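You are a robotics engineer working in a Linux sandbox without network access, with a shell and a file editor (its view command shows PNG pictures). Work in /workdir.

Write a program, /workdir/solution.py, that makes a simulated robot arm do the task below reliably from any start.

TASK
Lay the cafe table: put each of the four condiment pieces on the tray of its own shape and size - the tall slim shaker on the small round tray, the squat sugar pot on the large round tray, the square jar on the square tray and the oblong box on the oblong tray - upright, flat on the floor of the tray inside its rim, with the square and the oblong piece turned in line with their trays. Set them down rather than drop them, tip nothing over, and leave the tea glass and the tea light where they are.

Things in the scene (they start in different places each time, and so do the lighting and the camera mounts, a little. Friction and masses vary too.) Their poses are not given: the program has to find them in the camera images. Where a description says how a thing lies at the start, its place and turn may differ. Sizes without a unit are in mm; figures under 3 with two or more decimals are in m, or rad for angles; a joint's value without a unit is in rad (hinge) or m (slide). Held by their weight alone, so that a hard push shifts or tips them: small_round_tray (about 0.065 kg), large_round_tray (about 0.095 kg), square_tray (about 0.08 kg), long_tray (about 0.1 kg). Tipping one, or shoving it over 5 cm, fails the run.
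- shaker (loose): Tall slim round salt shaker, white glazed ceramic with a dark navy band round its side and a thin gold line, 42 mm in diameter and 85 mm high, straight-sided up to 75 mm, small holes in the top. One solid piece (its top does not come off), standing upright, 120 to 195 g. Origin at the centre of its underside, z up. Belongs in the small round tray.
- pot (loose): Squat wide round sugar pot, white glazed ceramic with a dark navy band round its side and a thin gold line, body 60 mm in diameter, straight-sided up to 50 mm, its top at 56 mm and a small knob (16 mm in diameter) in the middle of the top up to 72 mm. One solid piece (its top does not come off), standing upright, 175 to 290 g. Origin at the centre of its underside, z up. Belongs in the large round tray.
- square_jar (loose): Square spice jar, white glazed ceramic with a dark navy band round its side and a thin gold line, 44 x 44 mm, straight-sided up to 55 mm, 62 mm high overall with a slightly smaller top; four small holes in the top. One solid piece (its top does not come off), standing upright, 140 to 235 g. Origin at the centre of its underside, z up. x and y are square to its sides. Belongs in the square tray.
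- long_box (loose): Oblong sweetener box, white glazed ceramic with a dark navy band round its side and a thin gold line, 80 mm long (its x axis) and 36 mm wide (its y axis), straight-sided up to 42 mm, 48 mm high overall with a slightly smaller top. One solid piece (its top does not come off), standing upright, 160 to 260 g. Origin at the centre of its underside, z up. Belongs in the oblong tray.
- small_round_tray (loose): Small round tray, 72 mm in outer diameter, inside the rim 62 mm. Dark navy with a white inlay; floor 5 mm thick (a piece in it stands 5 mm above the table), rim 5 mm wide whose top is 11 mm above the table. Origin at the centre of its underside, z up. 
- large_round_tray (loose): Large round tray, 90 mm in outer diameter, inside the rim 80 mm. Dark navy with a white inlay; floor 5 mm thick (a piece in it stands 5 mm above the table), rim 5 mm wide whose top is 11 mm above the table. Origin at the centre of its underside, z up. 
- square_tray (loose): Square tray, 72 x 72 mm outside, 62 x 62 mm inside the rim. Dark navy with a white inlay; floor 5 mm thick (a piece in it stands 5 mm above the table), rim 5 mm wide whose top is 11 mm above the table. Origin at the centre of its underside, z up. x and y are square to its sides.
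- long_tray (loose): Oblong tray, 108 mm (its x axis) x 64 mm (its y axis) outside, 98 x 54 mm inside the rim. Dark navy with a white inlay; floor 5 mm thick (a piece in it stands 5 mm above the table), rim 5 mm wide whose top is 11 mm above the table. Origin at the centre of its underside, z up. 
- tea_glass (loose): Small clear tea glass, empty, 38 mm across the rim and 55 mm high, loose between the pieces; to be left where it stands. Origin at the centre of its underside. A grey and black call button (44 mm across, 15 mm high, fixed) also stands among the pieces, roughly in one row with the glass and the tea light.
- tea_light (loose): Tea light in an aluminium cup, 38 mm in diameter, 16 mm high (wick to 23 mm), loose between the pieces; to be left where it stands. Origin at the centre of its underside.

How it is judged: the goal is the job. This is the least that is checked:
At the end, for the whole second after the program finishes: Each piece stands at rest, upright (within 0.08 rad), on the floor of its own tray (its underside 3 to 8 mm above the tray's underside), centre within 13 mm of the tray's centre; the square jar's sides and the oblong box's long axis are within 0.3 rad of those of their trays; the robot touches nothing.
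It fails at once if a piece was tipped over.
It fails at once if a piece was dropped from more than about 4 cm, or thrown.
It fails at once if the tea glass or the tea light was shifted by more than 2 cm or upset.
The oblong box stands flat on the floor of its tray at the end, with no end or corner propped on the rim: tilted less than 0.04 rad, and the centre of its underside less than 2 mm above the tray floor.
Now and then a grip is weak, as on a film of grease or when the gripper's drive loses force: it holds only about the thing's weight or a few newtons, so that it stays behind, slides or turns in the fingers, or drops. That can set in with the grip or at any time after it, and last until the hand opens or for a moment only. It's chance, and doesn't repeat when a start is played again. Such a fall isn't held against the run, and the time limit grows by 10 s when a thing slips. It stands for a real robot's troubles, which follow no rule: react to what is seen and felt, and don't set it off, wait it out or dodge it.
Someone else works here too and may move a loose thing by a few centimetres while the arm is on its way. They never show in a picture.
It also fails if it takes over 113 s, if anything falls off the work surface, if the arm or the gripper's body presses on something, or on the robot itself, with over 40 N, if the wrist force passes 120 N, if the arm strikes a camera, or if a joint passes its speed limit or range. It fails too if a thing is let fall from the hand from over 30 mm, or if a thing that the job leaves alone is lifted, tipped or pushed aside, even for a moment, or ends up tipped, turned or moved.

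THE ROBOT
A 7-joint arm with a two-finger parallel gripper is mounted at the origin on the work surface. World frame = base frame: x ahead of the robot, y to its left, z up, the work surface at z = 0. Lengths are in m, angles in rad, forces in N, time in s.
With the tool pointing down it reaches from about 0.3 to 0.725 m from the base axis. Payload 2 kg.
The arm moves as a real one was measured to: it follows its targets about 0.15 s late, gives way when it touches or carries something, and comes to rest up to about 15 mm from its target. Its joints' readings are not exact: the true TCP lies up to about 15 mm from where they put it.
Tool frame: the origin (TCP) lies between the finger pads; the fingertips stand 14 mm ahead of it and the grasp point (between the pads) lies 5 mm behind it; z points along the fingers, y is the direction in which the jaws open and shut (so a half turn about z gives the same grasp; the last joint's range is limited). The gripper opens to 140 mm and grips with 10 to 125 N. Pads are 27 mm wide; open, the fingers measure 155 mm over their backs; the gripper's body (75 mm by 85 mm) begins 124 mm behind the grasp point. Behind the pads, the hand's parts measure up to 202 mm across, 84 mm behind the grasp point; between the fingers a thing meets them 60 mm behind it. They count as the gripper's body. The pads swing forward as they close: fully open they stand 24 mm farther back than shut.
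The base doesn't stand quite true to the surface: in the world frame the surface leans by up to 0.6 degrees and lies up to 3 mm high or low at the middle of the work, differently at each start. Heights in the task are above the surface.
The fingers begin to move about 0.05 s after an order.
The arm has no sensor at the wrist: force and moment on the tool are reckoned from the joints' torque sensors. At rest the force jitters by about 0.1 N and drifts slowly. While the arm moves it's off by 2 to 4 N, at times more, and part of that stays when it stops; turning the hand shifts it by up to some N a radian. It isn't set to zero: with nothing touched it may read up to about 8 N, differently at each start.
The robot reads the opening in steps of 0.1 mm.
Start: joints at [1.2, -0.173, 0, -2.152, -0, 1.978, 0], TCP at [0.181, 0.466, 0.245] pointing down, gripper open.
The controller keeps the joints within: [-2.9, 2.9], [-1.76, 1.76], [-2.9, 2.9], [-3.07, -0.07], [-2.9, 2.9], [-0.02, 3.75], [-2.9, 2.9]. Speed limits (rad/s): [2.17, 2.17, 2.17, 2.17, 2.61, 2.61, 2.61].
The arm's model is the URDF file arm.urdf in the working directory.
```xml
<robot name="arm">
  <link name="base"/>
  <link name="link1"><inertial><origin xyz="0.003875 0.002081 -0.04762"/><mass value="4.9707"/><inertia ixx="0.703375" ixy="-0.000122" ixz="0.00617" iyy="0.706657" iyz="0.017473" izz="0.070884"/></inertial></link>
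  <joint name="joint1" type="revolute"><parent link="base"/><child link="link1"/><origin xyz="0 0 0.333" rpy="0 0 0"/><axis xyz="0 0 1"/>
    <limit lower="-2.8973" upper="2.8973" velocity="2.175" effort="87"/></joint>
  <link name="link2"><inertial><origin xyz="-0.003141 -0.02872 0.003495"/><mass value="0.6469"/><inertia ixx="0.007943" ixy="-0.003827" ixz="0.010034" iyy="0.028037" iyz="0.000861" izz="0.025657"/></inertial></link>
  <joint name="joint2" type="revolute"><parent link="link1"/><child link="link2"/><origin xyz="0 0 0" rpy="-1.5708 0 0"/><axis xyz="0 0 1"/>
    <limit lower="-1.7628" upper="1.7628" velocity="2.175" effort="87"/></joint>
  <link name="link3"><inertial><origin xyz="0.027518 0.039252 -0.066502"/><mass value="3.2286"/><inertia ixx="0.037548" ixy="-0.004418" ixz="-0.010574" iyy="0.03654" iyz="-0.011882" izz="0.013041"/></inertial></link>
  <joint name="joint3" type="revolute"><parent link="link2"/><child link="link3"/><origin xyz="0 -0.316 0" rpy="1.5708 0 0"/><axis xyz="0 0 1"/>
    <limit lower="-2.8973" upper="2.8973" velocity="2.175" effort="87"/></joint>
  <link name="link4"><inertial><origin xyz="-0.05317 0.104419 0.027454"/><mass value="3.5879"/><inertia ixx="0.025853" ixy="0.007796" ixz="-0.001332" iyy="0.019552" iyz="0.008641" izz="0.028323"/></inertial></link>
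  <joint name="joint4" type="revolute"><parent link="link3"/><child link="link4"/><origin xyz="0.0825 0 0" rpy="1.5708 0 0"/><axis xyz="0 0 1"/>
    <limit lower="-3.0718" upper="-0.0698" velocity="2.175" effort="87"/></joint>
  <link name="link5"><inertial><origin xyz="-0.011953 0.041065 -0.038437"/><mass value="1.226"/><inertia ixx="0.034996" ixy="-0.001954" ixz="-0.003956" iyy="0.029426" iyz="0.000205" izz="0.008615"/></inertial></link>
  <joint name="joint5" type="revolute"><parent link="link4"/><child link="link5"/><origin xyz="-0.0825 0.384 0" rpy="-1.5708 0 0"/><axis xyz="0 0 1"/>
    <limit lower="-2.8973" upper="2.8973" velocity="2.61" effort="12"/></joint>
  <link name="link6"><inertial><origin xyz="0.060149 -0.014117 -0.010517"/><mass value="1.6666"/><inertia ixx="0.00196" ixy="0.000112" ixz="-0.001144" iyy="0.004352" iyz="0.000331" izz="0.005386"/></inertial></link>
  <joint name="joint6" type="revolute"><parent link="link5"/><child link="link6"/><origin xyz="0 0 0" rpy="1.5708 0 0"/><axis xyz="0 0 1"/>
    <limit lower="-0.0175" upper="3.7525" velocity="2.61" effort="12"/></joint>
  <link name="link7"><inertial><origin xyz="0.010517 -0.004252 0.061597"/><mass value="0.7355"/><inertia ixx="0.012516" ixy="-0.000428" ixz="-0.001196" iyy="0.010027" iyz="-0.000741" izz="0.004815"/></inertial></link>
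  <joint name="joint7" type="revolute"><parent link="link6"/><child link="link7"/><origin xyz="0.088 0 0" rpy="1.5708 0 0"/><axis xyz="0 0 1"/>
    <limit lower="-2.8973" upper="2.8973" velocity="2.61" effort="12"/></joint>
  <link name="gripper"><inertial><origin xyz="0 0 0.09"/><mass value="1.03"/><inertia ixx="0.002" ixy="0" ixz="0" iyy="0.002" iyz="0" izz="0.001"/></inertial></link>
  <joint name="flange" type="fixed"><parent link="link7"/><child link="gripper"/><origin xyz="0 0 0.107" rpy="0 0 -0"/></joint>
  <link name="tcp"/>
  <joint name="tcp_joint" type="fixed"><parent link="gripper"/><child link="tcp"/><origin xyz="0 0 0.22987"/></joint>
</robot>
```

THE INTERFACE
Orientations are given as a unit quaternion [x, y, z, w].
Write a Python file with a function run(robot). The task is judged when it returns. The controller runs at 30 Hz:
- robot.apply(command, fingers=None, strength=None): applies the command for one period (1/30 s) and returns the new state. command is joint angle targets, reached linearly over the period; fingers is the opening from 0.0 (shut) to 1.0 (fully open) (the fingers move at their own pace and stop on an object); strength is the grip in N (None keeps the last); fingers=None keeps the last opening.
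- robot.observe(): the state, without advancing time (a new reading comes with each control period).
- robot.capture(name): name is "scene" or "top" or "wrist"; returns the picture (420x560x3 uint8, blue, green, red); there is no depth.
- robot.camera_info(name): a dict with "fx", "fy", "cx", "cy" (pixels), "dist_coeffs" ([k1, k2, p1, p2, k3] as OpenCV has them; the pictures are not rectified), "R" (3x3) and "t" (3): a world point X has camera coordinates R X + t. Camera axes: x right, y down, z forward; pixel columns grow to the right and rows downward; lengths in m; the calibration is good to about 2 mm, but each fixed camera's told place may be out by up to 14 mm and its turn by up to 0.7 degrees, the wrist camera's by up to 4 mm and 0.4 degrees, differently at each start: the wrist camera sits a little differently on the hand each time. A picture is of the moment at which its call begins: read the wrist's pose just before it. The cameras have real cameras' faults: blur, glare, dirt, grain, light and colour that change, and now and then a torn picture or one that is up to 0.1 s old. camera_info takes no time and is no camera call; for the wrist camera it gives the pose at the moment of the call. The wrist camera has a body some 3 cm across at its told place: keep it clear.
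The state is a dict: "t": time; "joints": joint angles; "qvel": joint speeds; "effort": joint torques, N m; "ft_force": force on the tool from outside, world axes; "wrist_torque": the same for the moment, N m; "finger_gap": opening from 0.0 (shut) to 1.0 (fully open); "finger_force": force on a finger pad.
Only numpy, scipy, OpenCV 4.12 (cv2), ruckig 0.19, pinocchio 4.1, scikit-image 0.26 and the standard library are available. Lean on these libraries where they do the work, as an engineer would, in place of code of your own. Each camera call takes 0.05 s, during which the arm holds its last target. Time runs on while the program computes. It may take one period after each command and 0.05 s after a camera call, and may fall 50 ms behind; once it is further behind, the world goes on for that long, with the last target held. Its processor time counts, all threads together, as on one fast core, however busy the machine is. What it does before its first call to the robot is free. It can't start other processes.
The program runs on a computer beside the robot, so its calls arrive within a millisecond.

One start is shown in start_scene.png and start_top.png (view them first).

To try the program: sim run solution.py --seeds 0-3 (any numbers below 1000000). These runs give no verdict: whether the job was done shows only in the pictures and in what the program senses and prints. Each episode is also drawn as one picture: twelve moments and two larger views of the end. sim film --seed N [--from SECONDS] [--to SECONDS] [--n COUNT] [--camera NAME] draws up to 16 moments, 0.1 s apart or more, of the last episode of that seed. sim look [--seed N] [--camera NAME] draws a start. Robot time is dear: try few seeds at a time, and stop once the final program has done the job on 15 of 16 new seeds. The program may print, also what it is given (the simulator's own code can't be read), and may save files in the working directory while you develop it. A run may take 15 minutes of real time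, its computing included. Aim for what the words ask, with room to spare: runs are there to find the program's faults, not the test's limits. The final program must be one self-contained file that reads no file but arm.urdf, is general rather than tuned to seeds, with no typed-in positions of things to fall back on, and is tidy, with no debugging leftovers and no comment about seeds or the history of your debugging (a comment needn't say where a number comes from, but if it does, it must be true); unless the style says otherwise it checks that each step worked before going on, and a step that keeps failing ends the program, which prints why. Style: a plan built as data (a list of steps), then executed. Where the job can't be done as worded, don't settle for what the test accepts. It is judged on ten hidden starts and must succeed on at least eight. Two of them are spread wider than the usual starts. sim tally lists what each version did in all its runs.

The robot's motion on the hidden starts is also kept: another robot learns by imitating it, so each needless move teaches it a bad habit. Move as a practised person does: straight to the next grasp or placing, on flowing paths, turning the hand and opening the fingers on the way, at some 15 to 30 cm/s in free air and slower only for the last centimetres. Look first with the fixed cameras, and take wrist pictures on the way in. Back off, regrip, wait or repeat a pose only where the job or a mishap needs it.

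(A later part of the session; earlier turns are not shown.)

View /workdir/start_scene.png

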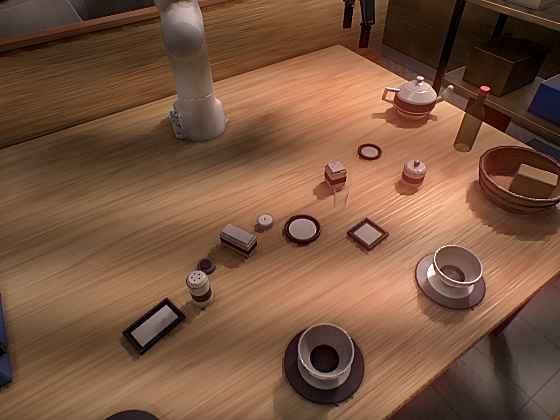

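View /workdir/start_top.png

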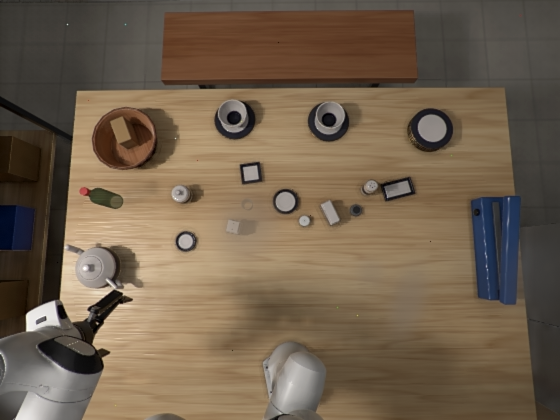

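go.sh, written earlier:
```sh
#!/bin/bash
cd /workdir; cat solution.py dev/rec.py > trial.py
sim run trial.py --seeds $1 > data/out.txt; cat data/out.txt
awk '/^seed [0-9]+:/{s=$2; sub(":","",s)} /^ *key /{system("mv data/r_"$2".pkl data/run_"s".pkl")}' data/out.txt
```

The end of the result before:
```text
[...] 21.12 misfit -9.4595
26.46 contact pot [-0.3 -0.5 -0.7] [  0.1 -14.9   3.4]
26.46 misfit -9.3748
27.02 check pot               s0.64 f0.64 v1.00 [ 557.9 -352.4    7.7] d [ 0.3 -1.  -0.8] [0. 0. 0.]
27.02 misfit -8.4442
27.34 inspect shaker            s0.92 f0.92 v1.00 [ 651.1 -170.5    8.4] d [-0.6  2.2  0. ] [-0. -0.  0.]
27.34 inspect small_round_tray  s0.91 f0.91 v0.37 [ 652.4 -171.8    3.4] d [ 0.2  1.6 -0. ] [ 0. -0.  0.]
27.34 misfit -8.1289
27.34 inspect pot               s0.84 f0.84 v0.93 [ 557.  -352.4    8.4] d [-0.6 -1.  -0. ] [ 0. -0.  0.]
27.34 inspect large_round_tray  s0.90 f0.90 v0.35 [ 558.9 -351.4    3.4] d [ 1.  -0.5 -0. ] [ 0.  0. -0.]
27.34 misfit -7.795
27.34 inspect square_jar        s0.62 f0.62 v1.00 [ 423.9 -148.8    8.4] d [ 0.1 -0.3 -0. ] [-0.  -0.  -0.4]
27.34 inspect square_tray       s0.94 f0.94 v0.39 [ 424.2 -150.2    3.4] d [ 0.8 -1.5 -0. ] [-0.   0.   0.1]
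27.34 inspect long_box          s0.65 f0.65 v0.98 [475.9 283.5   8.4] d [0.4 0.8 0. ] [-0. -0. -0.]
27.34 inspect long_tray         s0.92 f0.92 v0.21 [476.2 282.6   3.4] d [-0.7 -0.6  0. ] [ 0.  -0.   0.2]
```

```bash
cd /workdir; python3 dev/an.py 6 sight,held,grasp,down 21 28 | grep -v down; python3 dev/an.py 6 down 27 28; python3 dev/an.py 5 held,sight,down 18 19.8;  python3 dev/an.py 5 traj,all 19.7 19.95; python3 dev/zoom.py 6:sight:long_box:-1 6:held:long_box:0 6:held:long_box:2 6:held:long_box:-1 6:check:long_box:0 6:sight:long_tray:-1 6:sight:long_tray:-2 6:sight:long_tray:-3 5:held:shaker:-1 5:sight:small_round_tray:-1
```

View /workdir/pics/z.png

```text
21.01 sight long_tray         s0.93 f0.93 v0.77 [507.4 324.    4.3] d [-0.3 -1.   2.9] [ 0. -0. -0.]
21.57 sight long_box          s0.82 f0.82 v0.81 [ 680.2 -134.7    5.1] d [-1.7 -3.   2.3] [-0.  -0.  -1.1]
21.86 sight long_box          s0.89 f0.89 v0.71 [ 680.8 -130.4    6.9] d [0.5 4.3 2.9] [-0.  -0.   1.1]
22.14 sight long_box          s0.91 f0.91 v1.00 [ 679.4 -131.6    7.1] d [-1.4 -1.2  1.6] [-0.  -0.  -0.3]
22.43 sight long_box          s0.90 f0.90 v1.00 [ 678.9 -131.6    7.6] d [-0.5 -0.   1.4] [-0.  -0.  -0.3]
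22.88 grasp long_box [-1.3  2.7 -1.4] [ 0.5 -9.3  6.9]
23.38 held  long_box          s0.63 f0.63 v1.00 [ 0.5 -2.1 30.3] d [ 0.3 -3.  -1.6] [-0.  -0.1 -0.8] tilt 0.1
23.73 held  long_box          s0.63 f0.63 v1.00 [ 0.9 -2.  30.7] d [0.4 0.2 0.4] [-0.   0.5  0.1] tilt -0.5
24.01 held  long_box          s0.62 f0.62 v1.00 [ 1.  -1.9 31.4] d [0.5 0.3 1.1] [-0.   0.3  0.1] tilt -0.2
24.29 held  long_box          s0.58 f0.58 v1.00 [ 0.9 -1.7 30.5] d [0.4 0.4 0.2] [-0.   0.3  0. ] tilt -0.2
24.57 held  long_box          s0.60 f0.60 v1.00 [ 0.9 -1.9 29.5] d [ 0.5  0.3 -0.8] [-0.   1.  -0.3] tilt -0.9
24.86 held  long_box          s0.54 f0.54 v1.00 [ 1.  -1.8 30.5] d [0.5 0.3 0.2] [ 0.   0.5 -0.2] tilt -0.4
25.14 held  long_box          s0.64 f0.64 v1.00 [ 9.1 -1.6 36.8] d [8.6 0.6 6.5] [ 0.   9.1 -0.6] tilt -9.0
25.43 held  long_box          s0.61 f0.61 v1.00 [ 7.6 -1.4 35.1] d [-1.5  0.2 -1.6] [-0.  -1.4 -0.5] tilt -7.6
25.43 sight long_tray         s0.73 f0.73 v0.88 [512.2 319.9   8.5] d [ 7.8 -4.3  1.5] [ 0.   0.  -0.5]
25.71 held  long_box          s0.48 f0.48 v1.00 [ 7.8 -1.3 35.9] d [-1.2  0.3 -0.9] [-0.  -1.5 -0.6] tilt -7.5
25.71 sight long_tray         s0.72 f0.72 v0.85 [513.7 319.7   8.7] d [ 9.4 -4.4  1.7] [-0.  -0.  -0.5]
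25.99 held  long_box          s0.46 f0.46 v1.00 [ 8.2 -0.6 37.1] d [-0.9  0.9  0.3] [ 0.  -1.5 -0.9] tilt -7.5
25.99 sight long_tray         s0.73 f0.73 v0.57 [514.8 320.2   7.2] d [ 1.1  0.5 -0.6] [-0.  -0.   0.1]
26.27 held  long_box          s0.46 f0.46 v1.00 [ 8.  -0.6 37.2] d [-1.1  1.   0.4] [ 0.  -1.6 -0.9] tilt -7.3
26.27 sight long_tray         s0.70 f0.70 v0.46 [516.6 324.8  16.5] d [1.7 4.6 9. ] [0.  0.  0.9]
27.02 down 2.1937 [-0.9 -0.6  2.7] [-0.8 -4.9 -0.8]
27.06 down 1.1047 [-0.7 -0.5  2.6] [-1.4 -4.9 -0.7]
27.09 down 0.078 [-0.6 -0.5  2.4] [-1.5 -5.2 -0.5]
27.12 down -0.8847 [-0.4 -0.4  2.4] [-1.2 -5.3 -1.1]
27.16 down -1.7821 [-0.3 -0.4  2.4] [-0.3 -4.9 -1. ]
27.19 down -2.618 [-0.1 -0.3  2.4] [-0.2 -5.  -0.5]
27.23 down -3.398 [-0.  -0.2  2.5] [-0.5 -4.3 -0.2]
27.26 down -4.1344 [ 0.1 -0.2  2.6] [-0.3 -3.8 -0.1]
27.29 down -4.8479 [ 0.2 -0.1  2.8] [-0.2 -4.6 -0. ]
27.32 down -5.5443 [ 0.3 -0.   2.9] [-0.4 -4.2  0.3]
27.36 down -6.2431 [0.4 0.  3. ] [-0.6 -4.3  0.6]
27.39 down -6.9634 [ 0.4 -0.   3.1] [ 0.  -4.7  0.5]
27.43 down -7.6996 [ 0.4 -0.1  3.2] [-0.3 -4.3  0.3]
27.46 down -8.4665 [ 0.3 -0.2  3.2] [-0.2 -4.1 -0.2]
27.49 down -9.2655 [ 0.3 -0.3  3.2] [ 0.7 -4.3 -0.7]
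27.52 down -10.0975 [ 0.2 -0.3  3.2] [ 0.1 -3.9 -0.4]
27.56 down -10.9533 [ 0.1 -0.4  3.2] [-0.3 -3.4 -0.1]
27.59 down -11.8176 [ 0.  -0.5  3.1] [-0.4 -3.9  1. ]
27.62 down -12.6812 [ 0.1 -0.6  3.6] [-1.2 -4.4  6.3]
18.02 held  shaker            s0.68 f0.68 v1.00 [-2.8 -1.2 43. ] d [-0.3 -0.1 -0.1] [-0.  -0.2 -0. ] tilt 1.8
18.02 sight small_round_tray  s0.92 f0.92 v0.63 [656.7 242.6  -9.2] d [ 2.4  0.5 -6.3] [-0.  0.  0.]
18.02 sight square_tray       s0.91 f0.91 v0.96 [484.2 141.9  -0.8] d [ 0.8 -0.8  2.1] [ 0.  -0.  -0.1]
18.02 sight square_jar        s0.00 f0.00 v0.00 [708.6  27.3  -2.9] d [ 0.  0. -0.] [ 0.  0. -0.]
18.31 held  shaker            s0.67 f0.67 v1.00 [-2.8 -1.4 42.7] d [-0.2 -0.2 -0.4] [-0.  0.  0.] tilt 1.5
18.31 sight small_round_tray  s0.91 f0.91 v0.46 [658.4 240.6  -8.5] d [ 1.7 -2.  -4.5] [0. 0. 0.]
18.52 down 71.9348 [-1.7 -0.9  3.1] [ 3.8 -1.7 -1.1]
18.56 down 70.8998 [-1.  -0.   4.9] [ 2.9 -1.4  0.1]
18.59 held  shaker            s0.67 f0.67 v1.00 [-2.9 -1.3 42.6] d [-0.3 -0.2 -0.5] [-0.  0.  0.] tilt 1.6
18.59 sight small_round_tray  s0.75 f0.75 v0.57 [658.5 241.   -6.1] d [0.2 0.4 0.1] [ 0.  0. -0.]
18.59 down 69.3214 [-1.5  0.5  9.6] [ 3.6 -0.7  0.2]
18.68 down 67.02 [-2.9 -1.4  8.9] [ 1.2 -2.8  0. ]
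18.71 down 58.9204 [-2.9 -2.1  8.9] [ 3.  -1.7 -1.4]
18.74 down 54.9865 [-3.  -2.7  8.6] [ 3.2 -2.6 -1.7]
18.77 down 50.9082 [-3.  -2.7  8.4] [ 3.4 -3.2 -1.8]
18.81 down 46.88 [-3.  -2.7  8.4] [ 2.2 -3.  -1.7]
18.84 down 42.8757 [-3.  -2.7  8.5] [ 2.4 -1.9 -1.2]
18.88 held  shaker            s0.67 f0.67 v1.00 [-3.2 -1.3 42.4] d [-0.6 -0.2 -0.7] [ 0.  -0.2 -0. ] tilt 1.7
18.88 sight small_round_tray  s0.82 f0.82 v0.48 [658.2 241.9  -2.7] d [-0.3  0.9  3.4] [ 0.  0. -0.]
18.88 down 38.9819 [-3.1 -2.8 11.4] [ 3.1 -2.8 -1.3]
18.96 down 33.3868 [-3.1 -2.9  7.3] [ 2.5 -2.  -0.2]
18.99 down 23.555 [-2.9 -3.2  5.7] [ 1.9 -2.7 -2. ]
19.02 down 19.6816 [-2.8 -3.5  3.7] [ 1.5 -3.  -2.2]
19.06 down 16.161 [-2.6 -3.5  1.5] [ 1.6 -2.8 -2.2]
19.09 down 13.3062 [-2.5 -3.3 -0.4] [ 2.  -2.8 -3. ]
19.12 down 11.2454 [-2.4 -3.1 -1.8] [ 2.  -2.4 -3.2]
19.16 down 10.1397 [-2.2 -2.8 -2.5] [ 1.5 -2.1 -2.4]
19.19 down 9.8871 [-2.  -2.6 -2.7] [ 0.9 -1.9 -1. ]
19.23 down 10.0582 [-1.6 -2.4 -2.5] [ 1.3 -1.5 -1.3]
19.26 down 10.4234 [-1.3 -2.1 -1.9] [ 1.4 -1.7 -0.7]
19.29 down 10.7224 [-1.2 -1.9 -0.8] [ 1.7 -1.9 -1.2]
19.32 down 10.911 [-1.2 -1.7  0.4] [ 1.8 -1.9 -1.2]
19.36 down 10.948 [-1.3 -1.6  1.6] [ 2.  -1.8 -1.5]
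19.39 down 10.8725 [-1.3 -1.4  2.7] [ 2.3 -1.9 -1.4]
19.43 down 10.7119 [-1.1 -1.3  3.4] [ 2.4 -2.3 -1. ]
19.46 down 10.4349 [-1.  -1.1  3.6] [ 2.6 -2.9 -1.1]
19.49 down 10.0524 [-0.8 -1.   3.5] [ 2.7 -2.6 -1. ]
19.52 down 9.6289 [-0.8 -0.9  3.5] [ 3.  -3.4 -1.3]
19.56 down 9.2735 [-0.7 -0.8  3.9] [ 3.2 -3.3 -0.7]
19.59 down 9.0118 [-0.7 -0.8  4.4] [ 3.2 -3.  -0.3]
19.62 down 8.78 [-0.7 -0.8  4.9] [ 3.7 -2.9 -0.1]
19.66 down 8.4252 [-0.7 -0.7  5.2] [ 3.6 -2.9  0.4]
19.69 down 7.8298 [-0.7 -0.7  5.2] [ 3.4 -2.7 -0.3]
19.73 down 6.9849 [-0.7 -0.7  5.4] [ 2.2 -3.9  5.2]
19.73 [660.8 240.8  45.2] err [-0.7 -0.7  5.4] rot [-0.   0.1  0. ] yaw 0.01 F [ 2.2 -3.9  5.2] gap 40.6 ff 44.7
19.76 [660.8 240.8  44.4] err [-0.3 -0.4  6.3] rot [ 0. -0.  0.] yaw 0.01 F [ 2.5 -2.8  8. ] gap 40.6 ff 45.1
19.79 [660.8 240.8  43.8] err [-0.2 -0.4  6.9] rot [ 0. -0.  0.] yaw 0.01 F [ 4.5 -1.9  2.1] gap 42.2 ff 1.5
19.82 [660.8 240.8  43.6] err [-0.1 -0.3  6.7] rot [ 0. -0.  0.] yaw 0.01 F [ 3.5 -2.7  2.2] gap 44.8 ff 0.0
19.86 [660.8 240.8  44. ] err [-0.  -0.2  5.6] rot [ 0.  -0.1  0. ] yaw 0.01 F [ 3.1 -2.5  1.8] gap 47.5 ff 0.0
19.89 [660.8 240.8  45. ] err [-0.  -0.2  3.9] rot [ 0.  -0.1  0. ] yaw 0.01 F [ 2.4 -3.1  1. ] gap 50.1 ff 0.0
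19.93 [660.8 240.8  46.3] err [-0.1 -0.3  2. ] rot [ 0. -0.  0.] yaw 0.01 F [ 2.9 -3.3  0.8] gap 52.8 ff 0.0
```

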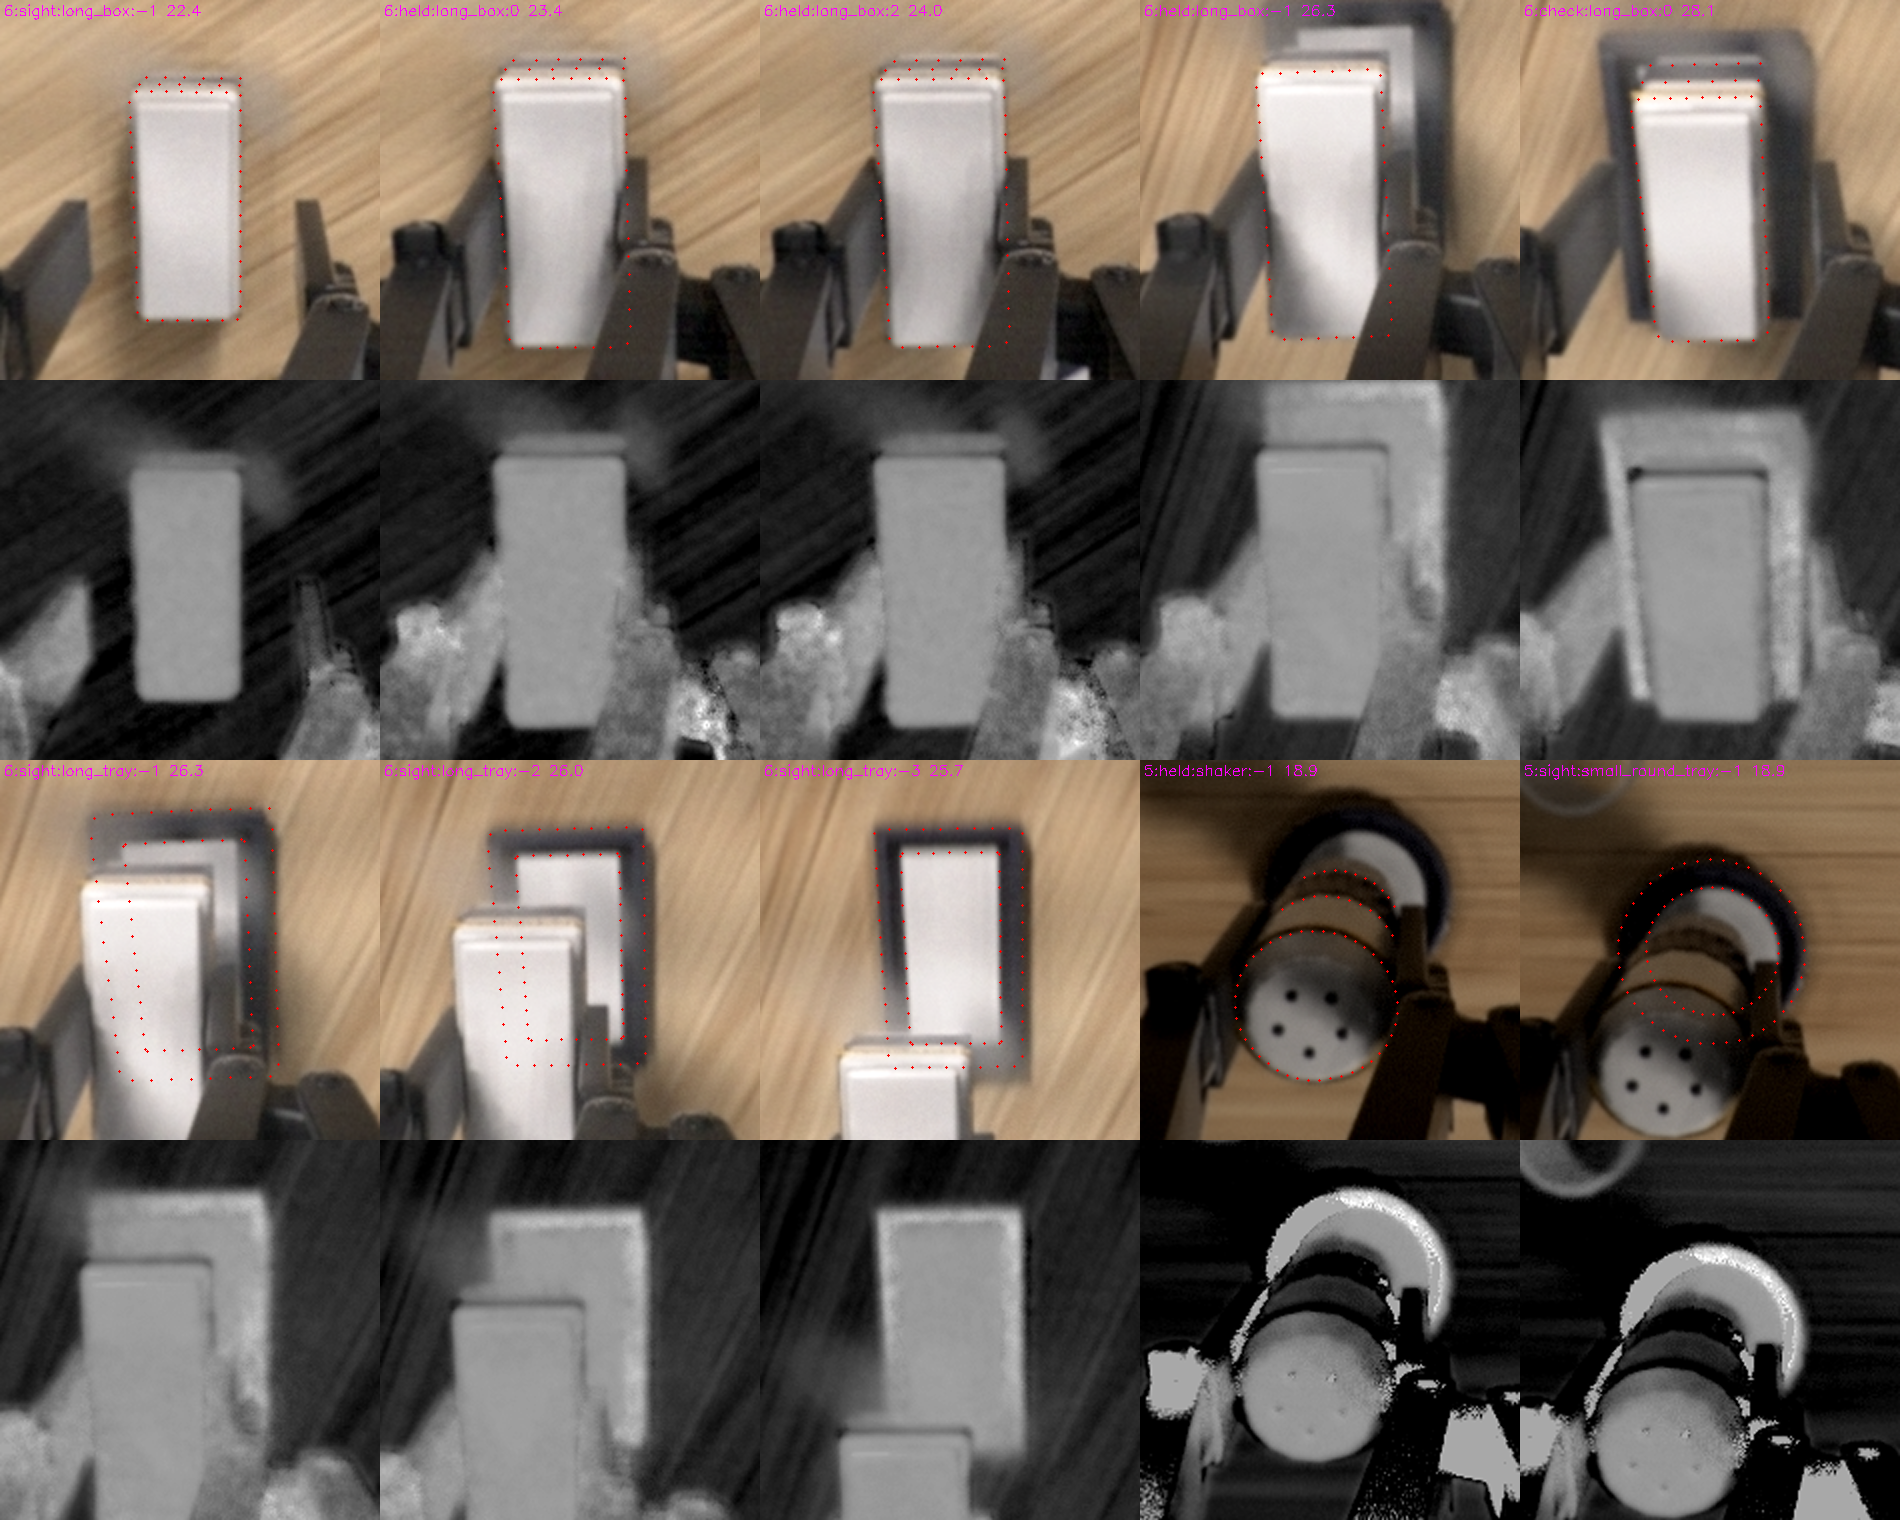

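```bash
cd /workdir; cat > dev/zs.py <<'E'
import sys,pickle; sys.path.insert(0,'.'); sys.path.insert(0,'dev')
from solution import *
from kin import fk
for seed in sys.argv[1:]:
    log,pics,D=pickle.load(open(f'data/run_{seed}.pkl','rb'))
    T=np.array([l[2]['t'] for l in log]); P=np.array([fk(l[2]['joints'])[0] for l in log]); V=np.gradient(P,T,axis=0)
    for c in [d for d in D if d[0]=='contact']:
        S=[d for d in D if d[0]=='sight' and d[2]==TRAY_OF[c[2]] and c[1]-3<d[1]<c[1] and d[3]>.55 and d[6]>.2][-6:]
        tr=c[4][2]+c[3][2]+1.5
        print(seed,f'{c[2]:10} res {c[3][2]:5.1f} |',' '.join(f'{d[4][2,3]*1000-tr:5.1f}(v{d[6]:.1f} s{d[3]:.1f} {np.interp(d[1],T,V[:,2])*100:3.0f})' for d in S))
E
python3 dev/zs.py 0 1 2 3 4 5 6 7
```

```text
0 long_box   res  -4.4 |   3.7(v0.9 s0.9  -1)   8.5(v0.5 s0.9   1)   1.9(v0.3 s0.9   1)   2.1(v0.3 s0.9  -5)
0 shaker     res  -2.1 |   9.0(v0.6 s1.0  -0)  11.8(v0.6 s1.0  -0)   0.4(v0.5 s1.0  -6)   2.0(v0.4 s1.0  -3)   0.7(v0.5 s1.0  -3)
0 pot        res  -1.3 |  -7.3(v1.0 s1.0   1)  -4.6(v1.0 s0.9  -1)  -2.4(v0.7 s1.0  -3)   0.6(v0.4 s1.0 -15)   2.2(v0.4 s1.0 -11)
0 square_jar res  -7.7 |   1.8(v0.9 s0.9  15)   4.5(v1.0 s0.9  -2)   5.5(v0.7 s0.9   4)   5.8(v0.5 s1.0  -2)   6.0(v0.5 s0.9 -14)   6.9(v0.5 s1.0 -11)
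1 long_box   res  -8.5 |  10.1(v1.0 s0.9   2)  11.7(v0.6 s0.9   0)  10.4(v0.4 s0.9  -3)   8.8(v0.4 s0.9  -3)
1 shaker     res  -2.1 |  -6.3(v1.0 s1.0   0)  -4.2(v0.6 s1.0  -2)  -0.8(v0.4 s0.9  -1)  -0.9(v0.4 s0.9   1)   1.2(v0.4 s0.9  -7)
1 square_jar res  -3.6 |   6.4(v1.0 s0.9   0)   2.2(v1.0 s0.9 -12)   2.0(v0.5 s0.9 -12)   2.2(v0.3 s0.9  -3)
1 pot        res  -3.7 |   1.3(v1.0 s0.9   0)   2.3(v0.9 s1.0   0)   0.4(v0.5 s0.9 -12)   3.5(v0.4 s0.9 -10)
2 shaker     res  -3.2 |   2.4(v0.4 s0.9  -6)   3.9(v0.3 s0.9  -2)
2 pot        res  -3.3 |   2.7(v0.9 s0.9  -0)   0.9(v0.8 s0.9  -0)   2.3(v0.4 s0.9  -5)   1.7(v0.5 s0.9  -1)
2 square_jar res  -3.4 |  -0.2(v0.2 s0.7  -0)   1.5(v0.4 s0.9 -16)   2.2(v0.3 s0.9  -8)   2.1(v0.3 s0.9   4)   2.3(v0.5 s0.9  -4)
2 long_box   res   0.2 |   1.1(v1.0 s0.9   0)  -0.1(v0.5 s0.9  -1)  -2.9(v0.3 s0.9  -4)  -1.6(v0.3 s0.9   0)  -1.2(v0.3 s0.9  -1)  -2.0(v0.3 s0.9  -5)
3 square_jar res  -2.5 |   2.3(v1.0 s0.9   0)   2.3(v0.5 s0.9  -3)   3.6(v0.4 s0.9  -6)
3 shaker     res   0.2 |  -3.0(v1.0 s1.0 -15)  -3.1(v1.0 s1.0  -3)  -3.3(v1.0 s1.0   0)  -2.0(v0.5 s1.0  -3)  -0.9(v0.5 s1.0  -1)
3 long_box   res   1.3 |  -6.0(v0.3 s0.9  -1)  -2.1(v0.4 s0.9  -5)  -2.1(v0.4 s0.9  -2)
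3 pot        res  -1.8 |   4.0(v0.8 s1.0  -3)   1.3(v1.0 s1.0 -14)  -2.0(v0.5 s1.0 -13)   0.1(v0.4 s1.0  -4)
4 long_box   res  -1.5 |   0.1(v0.8 s0.9  -1)   2.2(v0.6 s0.9   1)  -0.0(v0.4 s0.9  -3)
4 pot        res  -3.4 |   1.4(v0.9 s0.9  -0)   2.4(v0.7 s0.9   0)  -1.8(v0.4 s0.9 -16)   2.7(v0.3 s0.9 -11)   3.4(v0.3 s0.9   4)   1.1(v0.5 s1.0  -5)
4 shaker     res   0.7 |  -0.1(v1.0 s0.9   2)  -4.0(v1.0 s0.9   0)  -4.5(v0.6 s1.0  -2)  -3.1(v0.5 s1.0 -11)
4 square_jar res  -3.6 |   0.1(v1.0 s0.9  -0)  -0.8(v0.7 s0.9  -1)  -0.0(v0.3 s0.9   0)   4.0(v0.3 s0.9  -7)
5 long_box   res  -0.5 |  -1.7(v0.7 s0.7   2)   0.9(v0.2 s0.8  -1)  -1.6(v0.4 s0.8  -7)
5 pot        res  -0.6 |  -1.4(v0.2 s0.8   4)   4.7(v0.5 s0.9   0)   2.0(v0.4 s0.9   2)  -2.2(v0.4 s0.9  -2)  -1.6(v0.4 s0.9 -10)
5 shaker     res   6.4 |  -1.8(v0.9 s0.9   0)  -9.3(v0.8 s0.9   1) -12.7(v0.6 s0.9  -0) -12.0(v0.5 s0.9  -0)  -9.6(v0.6 s0.8  -8)  -6.2(v0.5 s0.8 -12)
5 square_jar res  -0.5 |   7.1(v0.8 s0.9   1)  -2.3(v1.0 s0.8   3)  -3.4(v0.6 s0.8  -2)  -0.0(v0.4 s0.9  -5)  -1.0(v0.4 s0.9  -1)
6 square_jar res  -3.4 |   3.4(v0.7 s0.8  -0)   6.5(v1.0 s0.8   0)   1.8(v0.6 s0.8  -1)   1.8(v0.4 s0.9  -7)
6 pot        res   2.6 |   1.5(v0.7 s0.9   2)   2.7(v1.0 s0.8  -8)  -4.4(v0.6 s0.8 -13)  -4.7(v0.5 s0.8   0)  -5.1(v0.5 s0.8  -3)
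6 shaker     res   4.9 |  -8.8(v0.8 s0.9   1)  -6.9(v0.5 s1.0  -2)  -7.4(v0.4 s1.0  -3)  -6.2(v0.3 s1.0  -6)  -6.6(v0.5 s0.9  -5)
6 long_box   res -13.1 |   8.0(v0.9 s0.7   5)   8.2(v0.8 s0.7  -3)   6.8(v0.6 s0.7 -15)  16.0(v0.5 s0.7 -12)
7 long_box   res  -0.6 |  -3.9(v0.6 s0.9  -1)  -2.7(v0.4 s0.8   1)  -4.0(v0.2 s0.8  -3)  -0.5(v0.4 s0.9  -2)   0.0(v0.4 s0.9   0)
7 square_jar res  -6.7 |   7.2(v0.8 s0.9 -11)  16.0(v0.7 s0.9   2)   8.9(v0.6 s0.9   1)   3.6(v0.4 s0.9  -8)   3.7(v0.4 s0.9  -1)
7 shaker     res   0.8 |  -3.8(v0.5 s1.0  -3)  -1.6(v0.5 s1.0  -5)
7 pot        res  -0.7 |  -2.3(v0.2 s0.8  -2)  -0.1(v0.4 s1.0  -5)
```

```bash
cd /workdir; python3 - <<'E'
import sys; sys.path.insert(0,'dev'); from ed import Ed
e=Ed()
e.between("class Glide","class Arm",'''class Glide:
    """A jerk-limited motion of some coordinates, whose goal may change at any time."""

    def __init__(self, position, acceleration, speed):
        self.count, self.speed = len(position), speed
        self.planner, self.input = ruckig.Ruckig(self.count), ruckig.InputParameter(self.count)
        self.input.current_position = list(position)
        self.input.max_acceleration, self.input.max_jerk = [acceleration] * self.count, [7 * acceleration] * self.count
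        self.input.synchronization = ruckig.Synchronization.Phase
        self.order = self.path = self.elapsed = None
        self.aim(position)

    def aim(self, goal):
        self.replan(ruckig.ControlInterface.Position, goal, np.zeros(self.count))

    def run_at(self, velocity):
        self.replan(ruckig.ControlInterface.Velocity, np.zeros(self.count), velocity)

    def replan(self, interface, position, velocity):
        order = interface, *(np.round(np.atleast_1d(value), 5).tolist() for value in (position, velocity))
        if order == self.order:
            return
        self.input.control_interface, self.input.target_position, self.input.target_velocity = order
        self.input.max_velocity, path = [self.speed] * self.count, ruckig.Trajectory(self.count)
        try:
            self.planner.calculate(self.input, path)
        except ruckig.RuckigError:    # a numerical corner case: the old path serves until the next order
            return
        self.order, self.path, self.elapsed = order, path, 0.0

    @property
    def stopping_point(self):
        velocity = np.array(self.input.current_velocity)
        stopping_time = np.abs(velocity).max() / self.input.max_acceleration[0] + 0.15
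        return self.input.current_position + velocity * stopping_time / 2

    def advance(self, dt):
        self.elapsed += dt
        now = self.input
        now.current_position, now.current_velocity, now.current_acceleration = np.round(self.path.at_time(self.elapsed), 9).tolist()
        return now.current_position


''')
e.rep("        self.level, self.lift, self.turn, self.tilt = Glide([x, y], 0.7), Glide([z], 0.8), Glide([yaw], 4.0), Glide([pitch], 2.0)\n",
"        self.level, self.lift = Glide([x, y], 0.7, SPEED), Glide([z], 0.65, 0.17)\n        self.turn, self.tilt = Glide([yaw], 4.0, 1.0), Glide([pitch], 2.0, 0.7)\n")
e.rep("glide.aim(glide.stopping_point, glide.order[-1])","glide.run_at(np.zeros(glide.count))")
e.rep('''    def halt(self):
        """Brings the reference''','''    def aim(self, goal):
        """Steers everything but the height to a goal."""
        self.level.aim(goal[:2])
        self.turn.aim(goal[3])
        self.tilt.aim(goal[4])

    def halt(self):
        """Brings the reference''')
e.rep("level_speed = SPEED","arm.level.speed = SPEED"); e.rep("turn_speed = np","arm.turn.speed = np")
e.rep("0.1), 0.5, 1.6)","0.1), 0.5, 1.4)")
e.rep("arm.lift.aim(height, 0.22 if height > arm.reference[2] else 0.14)","arm.lift.aim(height)")
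e.rep('''                arm.level.aim(goal[:2], level_speed)
                arm.turn.aim(goal[3], turn_speed)
                arm.tilt.aim(goal[4], 0.6)
''','''                arm.aim(goal)
''')
e.rep("def rise(self, height, speed=0.22)","def rise(self, height)"); e.rep("self.arm.reference[2]), speed)","self.arm.reference[2]))")
e.rep('''            arm.level.aim(goal[:2], 0.05)
            arm.turn.aim(goal[3], 0.5)
            arm.lift.aim(goal[2] - 25 * MM, np.clip(4 * (arm.reference[2] - goal[2] - 3 * MM), 0.025, 0.12))
''','''            arm.aim(goal)
            arm.lift.run_at(-np.clip(2.6 * (arm.reference[2] - goal[2]), 0.028, 0.15))
''')
e.rep("(3.5 if above < 10 * MM else 7) or above < -12 * MM","(3.5 if above < 12 * MM else 7) or above < -16 * MM")
e.rep("arm.lift.aim(arm.pose.translation[2], 0.05)","arm.lift.aim(arm.pose.translation[2])")
e.rep('''            arm.level.aim(goal[:2], 0.05)
            arm.turn.aim(goal[3], 0.5)
            arm.lift.aim(goal[2], 0.14 if above > 0.04 else 0.09)
''','''            arm.aim(goal)
            arm.lift.run_at(-np.clip(3.2 * (arm.reference[2] - goal[2]) + 0.015, 0, 0.15))
            if arm.reference[2] - goal[2] < 6 * MM:
                arm.lift.aim(goal[2])
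''')
e.rep("        dbg('grasp'","        arm.lift.aim(goal[2])\n        dbg('grasp'")
e.rep("arm.lift.aim(base + 40 * MM, 0.13)","arm.lift.aim(base + 40 * MM)")
e.rep("top + HEADROOM + 10 * MM, 0.22)","top + HEADROOM + 10 * MM)")
# heights
e.rep("common[2] = 0.5 * np.average","common[2] = 0.35 * np.average")
e.rep('''        for name, pose in sure.items():
            self.poses[name] = upright(*pose.translation[:2], self.poses[name].translation[2], yaw_of(pose))
''','''        for name, pose in sure.items():    # one picture tells the direction better than the distance
            level, height = self.poses[name].translation[2], SHAPES[name].side
            x, y, _ = view.on_plane(view.project(pose.act(height * UP))[None], level + height)[0]
            self.poses[name] = upright(x, y, level, yaw_of(pose))
''')
e.rep("        silhouette([foot, shoulder], 1, LIGHT)","        silhouette([shape.ring(z, shape.inset) for z in (0.0, shape.side)], 1, LIGHT)")
e.rep('72, 72, 11, 11, 11),\n    "large','72, 72, 11, 11, 11, 0.5),\n    "large'); e.rep("90, 90, 11, 11, 11)","90, 90, 11, 11, 11, 0.5)")
# slip detection
e.between("        lid = upright(*load.pose.act","    def grip_is_weak",'''        if fit.score < 0.5 or fit.score < 0.7 and load.felt_slack:
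            lid = upright(*load.pose.act(shape.side * UP))
            guesses = [upright(0, 0, slide) * lid * pin.exp6(np.r_[0, 0, 0, 0, turn, 0]) * lid.inverse() * load.pose
                       for slide in np.array([0, -10, 10, 20, 32, 46]) * MM for turn in (0, -0.3, -0.15, 0.15, 0.3)]
            other = refine(shape, search(shape, guesses, [view], 7.5 * MM, 1.5 * MM)[1], [view], spread)
            fit = other if other.score > fit.score + 0.12 else fit
        # The lid's outline is the surest sign: unless it has moved in the picture, the piece has not.
        before, now = (view.project(transform(pose, shape.ring(shape.side)[0])) for pose in (load.pose, fit.pose))
        moved = norm(now - before, axis=1).mean() > (3 if load.felt_slack else 6)
        dbg('held', load.name, fit.score, fit, view, load.pose)
        dbg('moved', norm(now - before, axis=1).mean(), load.felt_slack)
        if fit.score > 0.5 and (first or moved):
            load.pose, load.slid = fit.pose, not first

''')
e.rep("    slid: bool = False    # whether it has been seen to slide or turn in the fingers\n","    felt_slack: bool = False   # whether the pads' force has dipped\n    slid: bool = False         # whether it has been seen to slide or turn in the fingers\n")
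e.rep('''        load = self.load
        if load and self.arm.gap < load.gap - 4 * MM and self.arm.state["finger_force"] < 2:''','''        load, force = self.load, self.arm.state["finger_force"]
        if not load:
            return
        load.felt_slack |= force < 0.88 * GRIP_FORCE
        if self.arm.gap < load.gap - 4 * MM and force < 2:''')
e.rep('''and arm.time - start < 6:
            arm.tick()
''','''and arm.time - start < 6:
            self.carry_on(piece, look=False)
''')
e.save()
E
cat > dev/speed.py <<'E'
import sys,pickle; sys.path.insert(0,'.'); sys.path.insert(0,'dev')
from solution import *
from kin import fk
ims=[]
for seed in sys.argv[1:]:
    log,pics,D=pickle.load(open(f'data/run_{seed}.pkl','rb'))
    T=np.array([l[2]['t'] for l in log]); P=np.array([fk(l[2]['joints'])[0] for l in log]); V=np.gradient(P,T,axis=0); Y=np.array([l[3][3] for l in log])
    im=np.full((420,1900,3),255,np.uint8); k=1880/max(T[-1],30)
    for y in (0,.1,.2,.3): cv2.line(im,(0,int(400-y*1200)),(1900,int(400-y*1200)),(210,210,210))
    for t in range(0,int(T[-1])+1): cv2.putText(im,str(t),(int(t*k),416),0,.4,(0,0,0))
    for a,c in ((norm(V,axis=1),(0,0,0)),(P[:,2]*2,(0,0,255)),(np.array([l[2]['finger_gap'] for l in log])*.14,(0,160,0)),(Y*.05+.2,(255,150,0))):
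        cv2.polylines(im,[np.int32(np.c_[T*k,400-a*1200])],False,c,1,cv2.LINE_AA)
    ims.append(im)
cv2.imwrite('pics/sp.png',np.vstack(ims))
E
cat > dev/sum.sh <<'E'
for s in $@; do echo == $s; python3 dev/an.py $s contact,misfit,check,moved,grasp | awk '$2=="moved"{if($3>m)m=$3; if($4=="True")f="SLACK"} $2=="grasp"{m=0;f=""} $2=="contact"{printf "\n%s moved %.1f %s", $0,m,f} $2=="misfit"{printf " mis %.1f",$3} $2=="check"{printf " %s",$4} END{print ""}'; done
E
dev/go.sh 8-11; bash dev/sum.sh 8 9 10 11; python3 dev/speed.py 8 9 10 11
```

View /workdir/pics/sp.png

```text
seed 8: ran (32.11 s, 0.86 s of it while the program computed)
  peaks (forces smoothed over 0.04 s; joint_speed as a share of its limit): {'wrist_N': 9.55, 'joint_speed': 0.82}; upsets: ['shaker was moved 16 mm at 7.3 s']
  printed:
    18.4 s, pick: the grip on the shaker is weak
    The table is laid after 30.4 s
    key 9209
seed 9: ran (31.82 s, 0.78 s of it while the program computed)
  peaks (forces smoothed over 0.04 s; joint_speed as a share of its limit): {'wrist_N': 8.25, 'joint_speed': 0.81}; upsets: ['shaker was moved 22 mm at 11.0 s']
  printed:
    19.5 s, pick: the grip on the shaker is weak
    The table is laid after 30.1 s
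    key 11870
seed 10: ran (32.15 s, 0.87 s of it while the program computed)
  peaks (forces smoothed over 0.04 s; joint_speed as a share of its limit): {'wrist_N': 9.22, 'joint_speed': 0.34}
  printed:
    The table is laid after 30.4 s
    key 65435
seed 11: ran (31.97 s, 1.0 s of it while the program computed)
  peaks (forces smoothed over 0.04 s; joint_speed as a share of its limit): {'wrist_N': 8.9, 'joint_speed': 0.6}
  printed:
    The table is laid after 30.2 s
    key 86842
seed 8 drawn, picture: /workdir/pics/film_33_8.png
seed 9 drawn, picture: /workdir/pics/film_33_9.png
seed 10 drawn, picture: /workdir/pics/film_33_10.png
seed 11 drawn, picture: /workdir/pics/film_33_11.png
4 run
== 8

 8.05 contact pot [-0.5  0.2 -2.7] [-4.9  2.1  5.6] moved 2.5  mis -9.4 s0.80 mis -8.1
14.38 contact square_jar [-0.6  0.  -2.7] [0.4 1.1 4.8] moved 3.8  mis -8.4 s0.85 mis -7.0
23.53 contact shaker [ 1.  -0.3  1.8] [3.5 3.9 0.4] moved 3.2  mis -8.9 s0.94 mis -6.1
29.57 contact long_box [-1.2 -0.2  0.3] [-2.4 -0.5  4.4] moved 2.2  mis -7.7 s0.83 mis -7.3 mis -7.8 mis -7.2
== 9

 8.36 contact long_box [ 0.2 -0.6 -0.6] [ -8.5 -10.7   4.9] moved 2.2  mis -8.4 s0.75 mis -6.7
15.43 contact pot [-2.6 -0.9  1.6] [-1.2 -7.   1. ] moved 3.3  mis -7.2 s0.83 mis -9.6
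23.46 contact shaker [-1.2 -2.6  2.1] [ 0.7 -6.3 -0.7] moved 5.0  mis -7.2 s0.86 mis -7.5
29.26 contact square_jar [-0.1 -2.4 -2.3] [ 5.1 -5.4  1.9] moved 3.2  mis -6.6 s0.77 mis -6.4 mis -8.2
== 10

 7.57 contact square_jar [ 0.1  0.4 -4.3] [ 0.6 -9.5  2.5] moved 3.2  mis -8.6 s0.88 mis -7.1
14.02 contact pot [-1.5 -0.4 -1.8] [  2.4 -15.2   3.7] moved 4.1  mis -8.4 s0.85 mis -9.1
20.67 contact long_box [-0.9  0.5  4.5] [  5.7 -14.5   3.1] moved 3.4  mis -7.8 s0.88 mis -6.0
29.42 contact shaker [-1.1  0.4 -3.1] [ 1.4 -7.7  3.9] moved 5.9  mis -8.8 s0.96 mis -6.9 mis -7.8
== 11

 8.57 contact pot [-0.6 -0.7 -2.7] [11.1  1.1  1.3] moved 0.8  mis -9.1 s0.86 mis -9.9
16.09 contact square_jar [-0.5 -0.6 -3.1] [20.1  3.  -1. ] moved 2.8  mis -8.2 s0.86 mis -6.2
22.43 contact shaker [-1.2 -0.8 -0.7] [15.7 -0.9 -0.3] moved 3.5  mis -8.5 s0.94 mis -8.5
29.38 contact long_box [-0.6  0.1 -2.8] [14.   9.3 -0.4] moved 3.1  mis -8.1 s0.76 mis -6.4 mis -8.1 mis -8.7 mis -5.6
```

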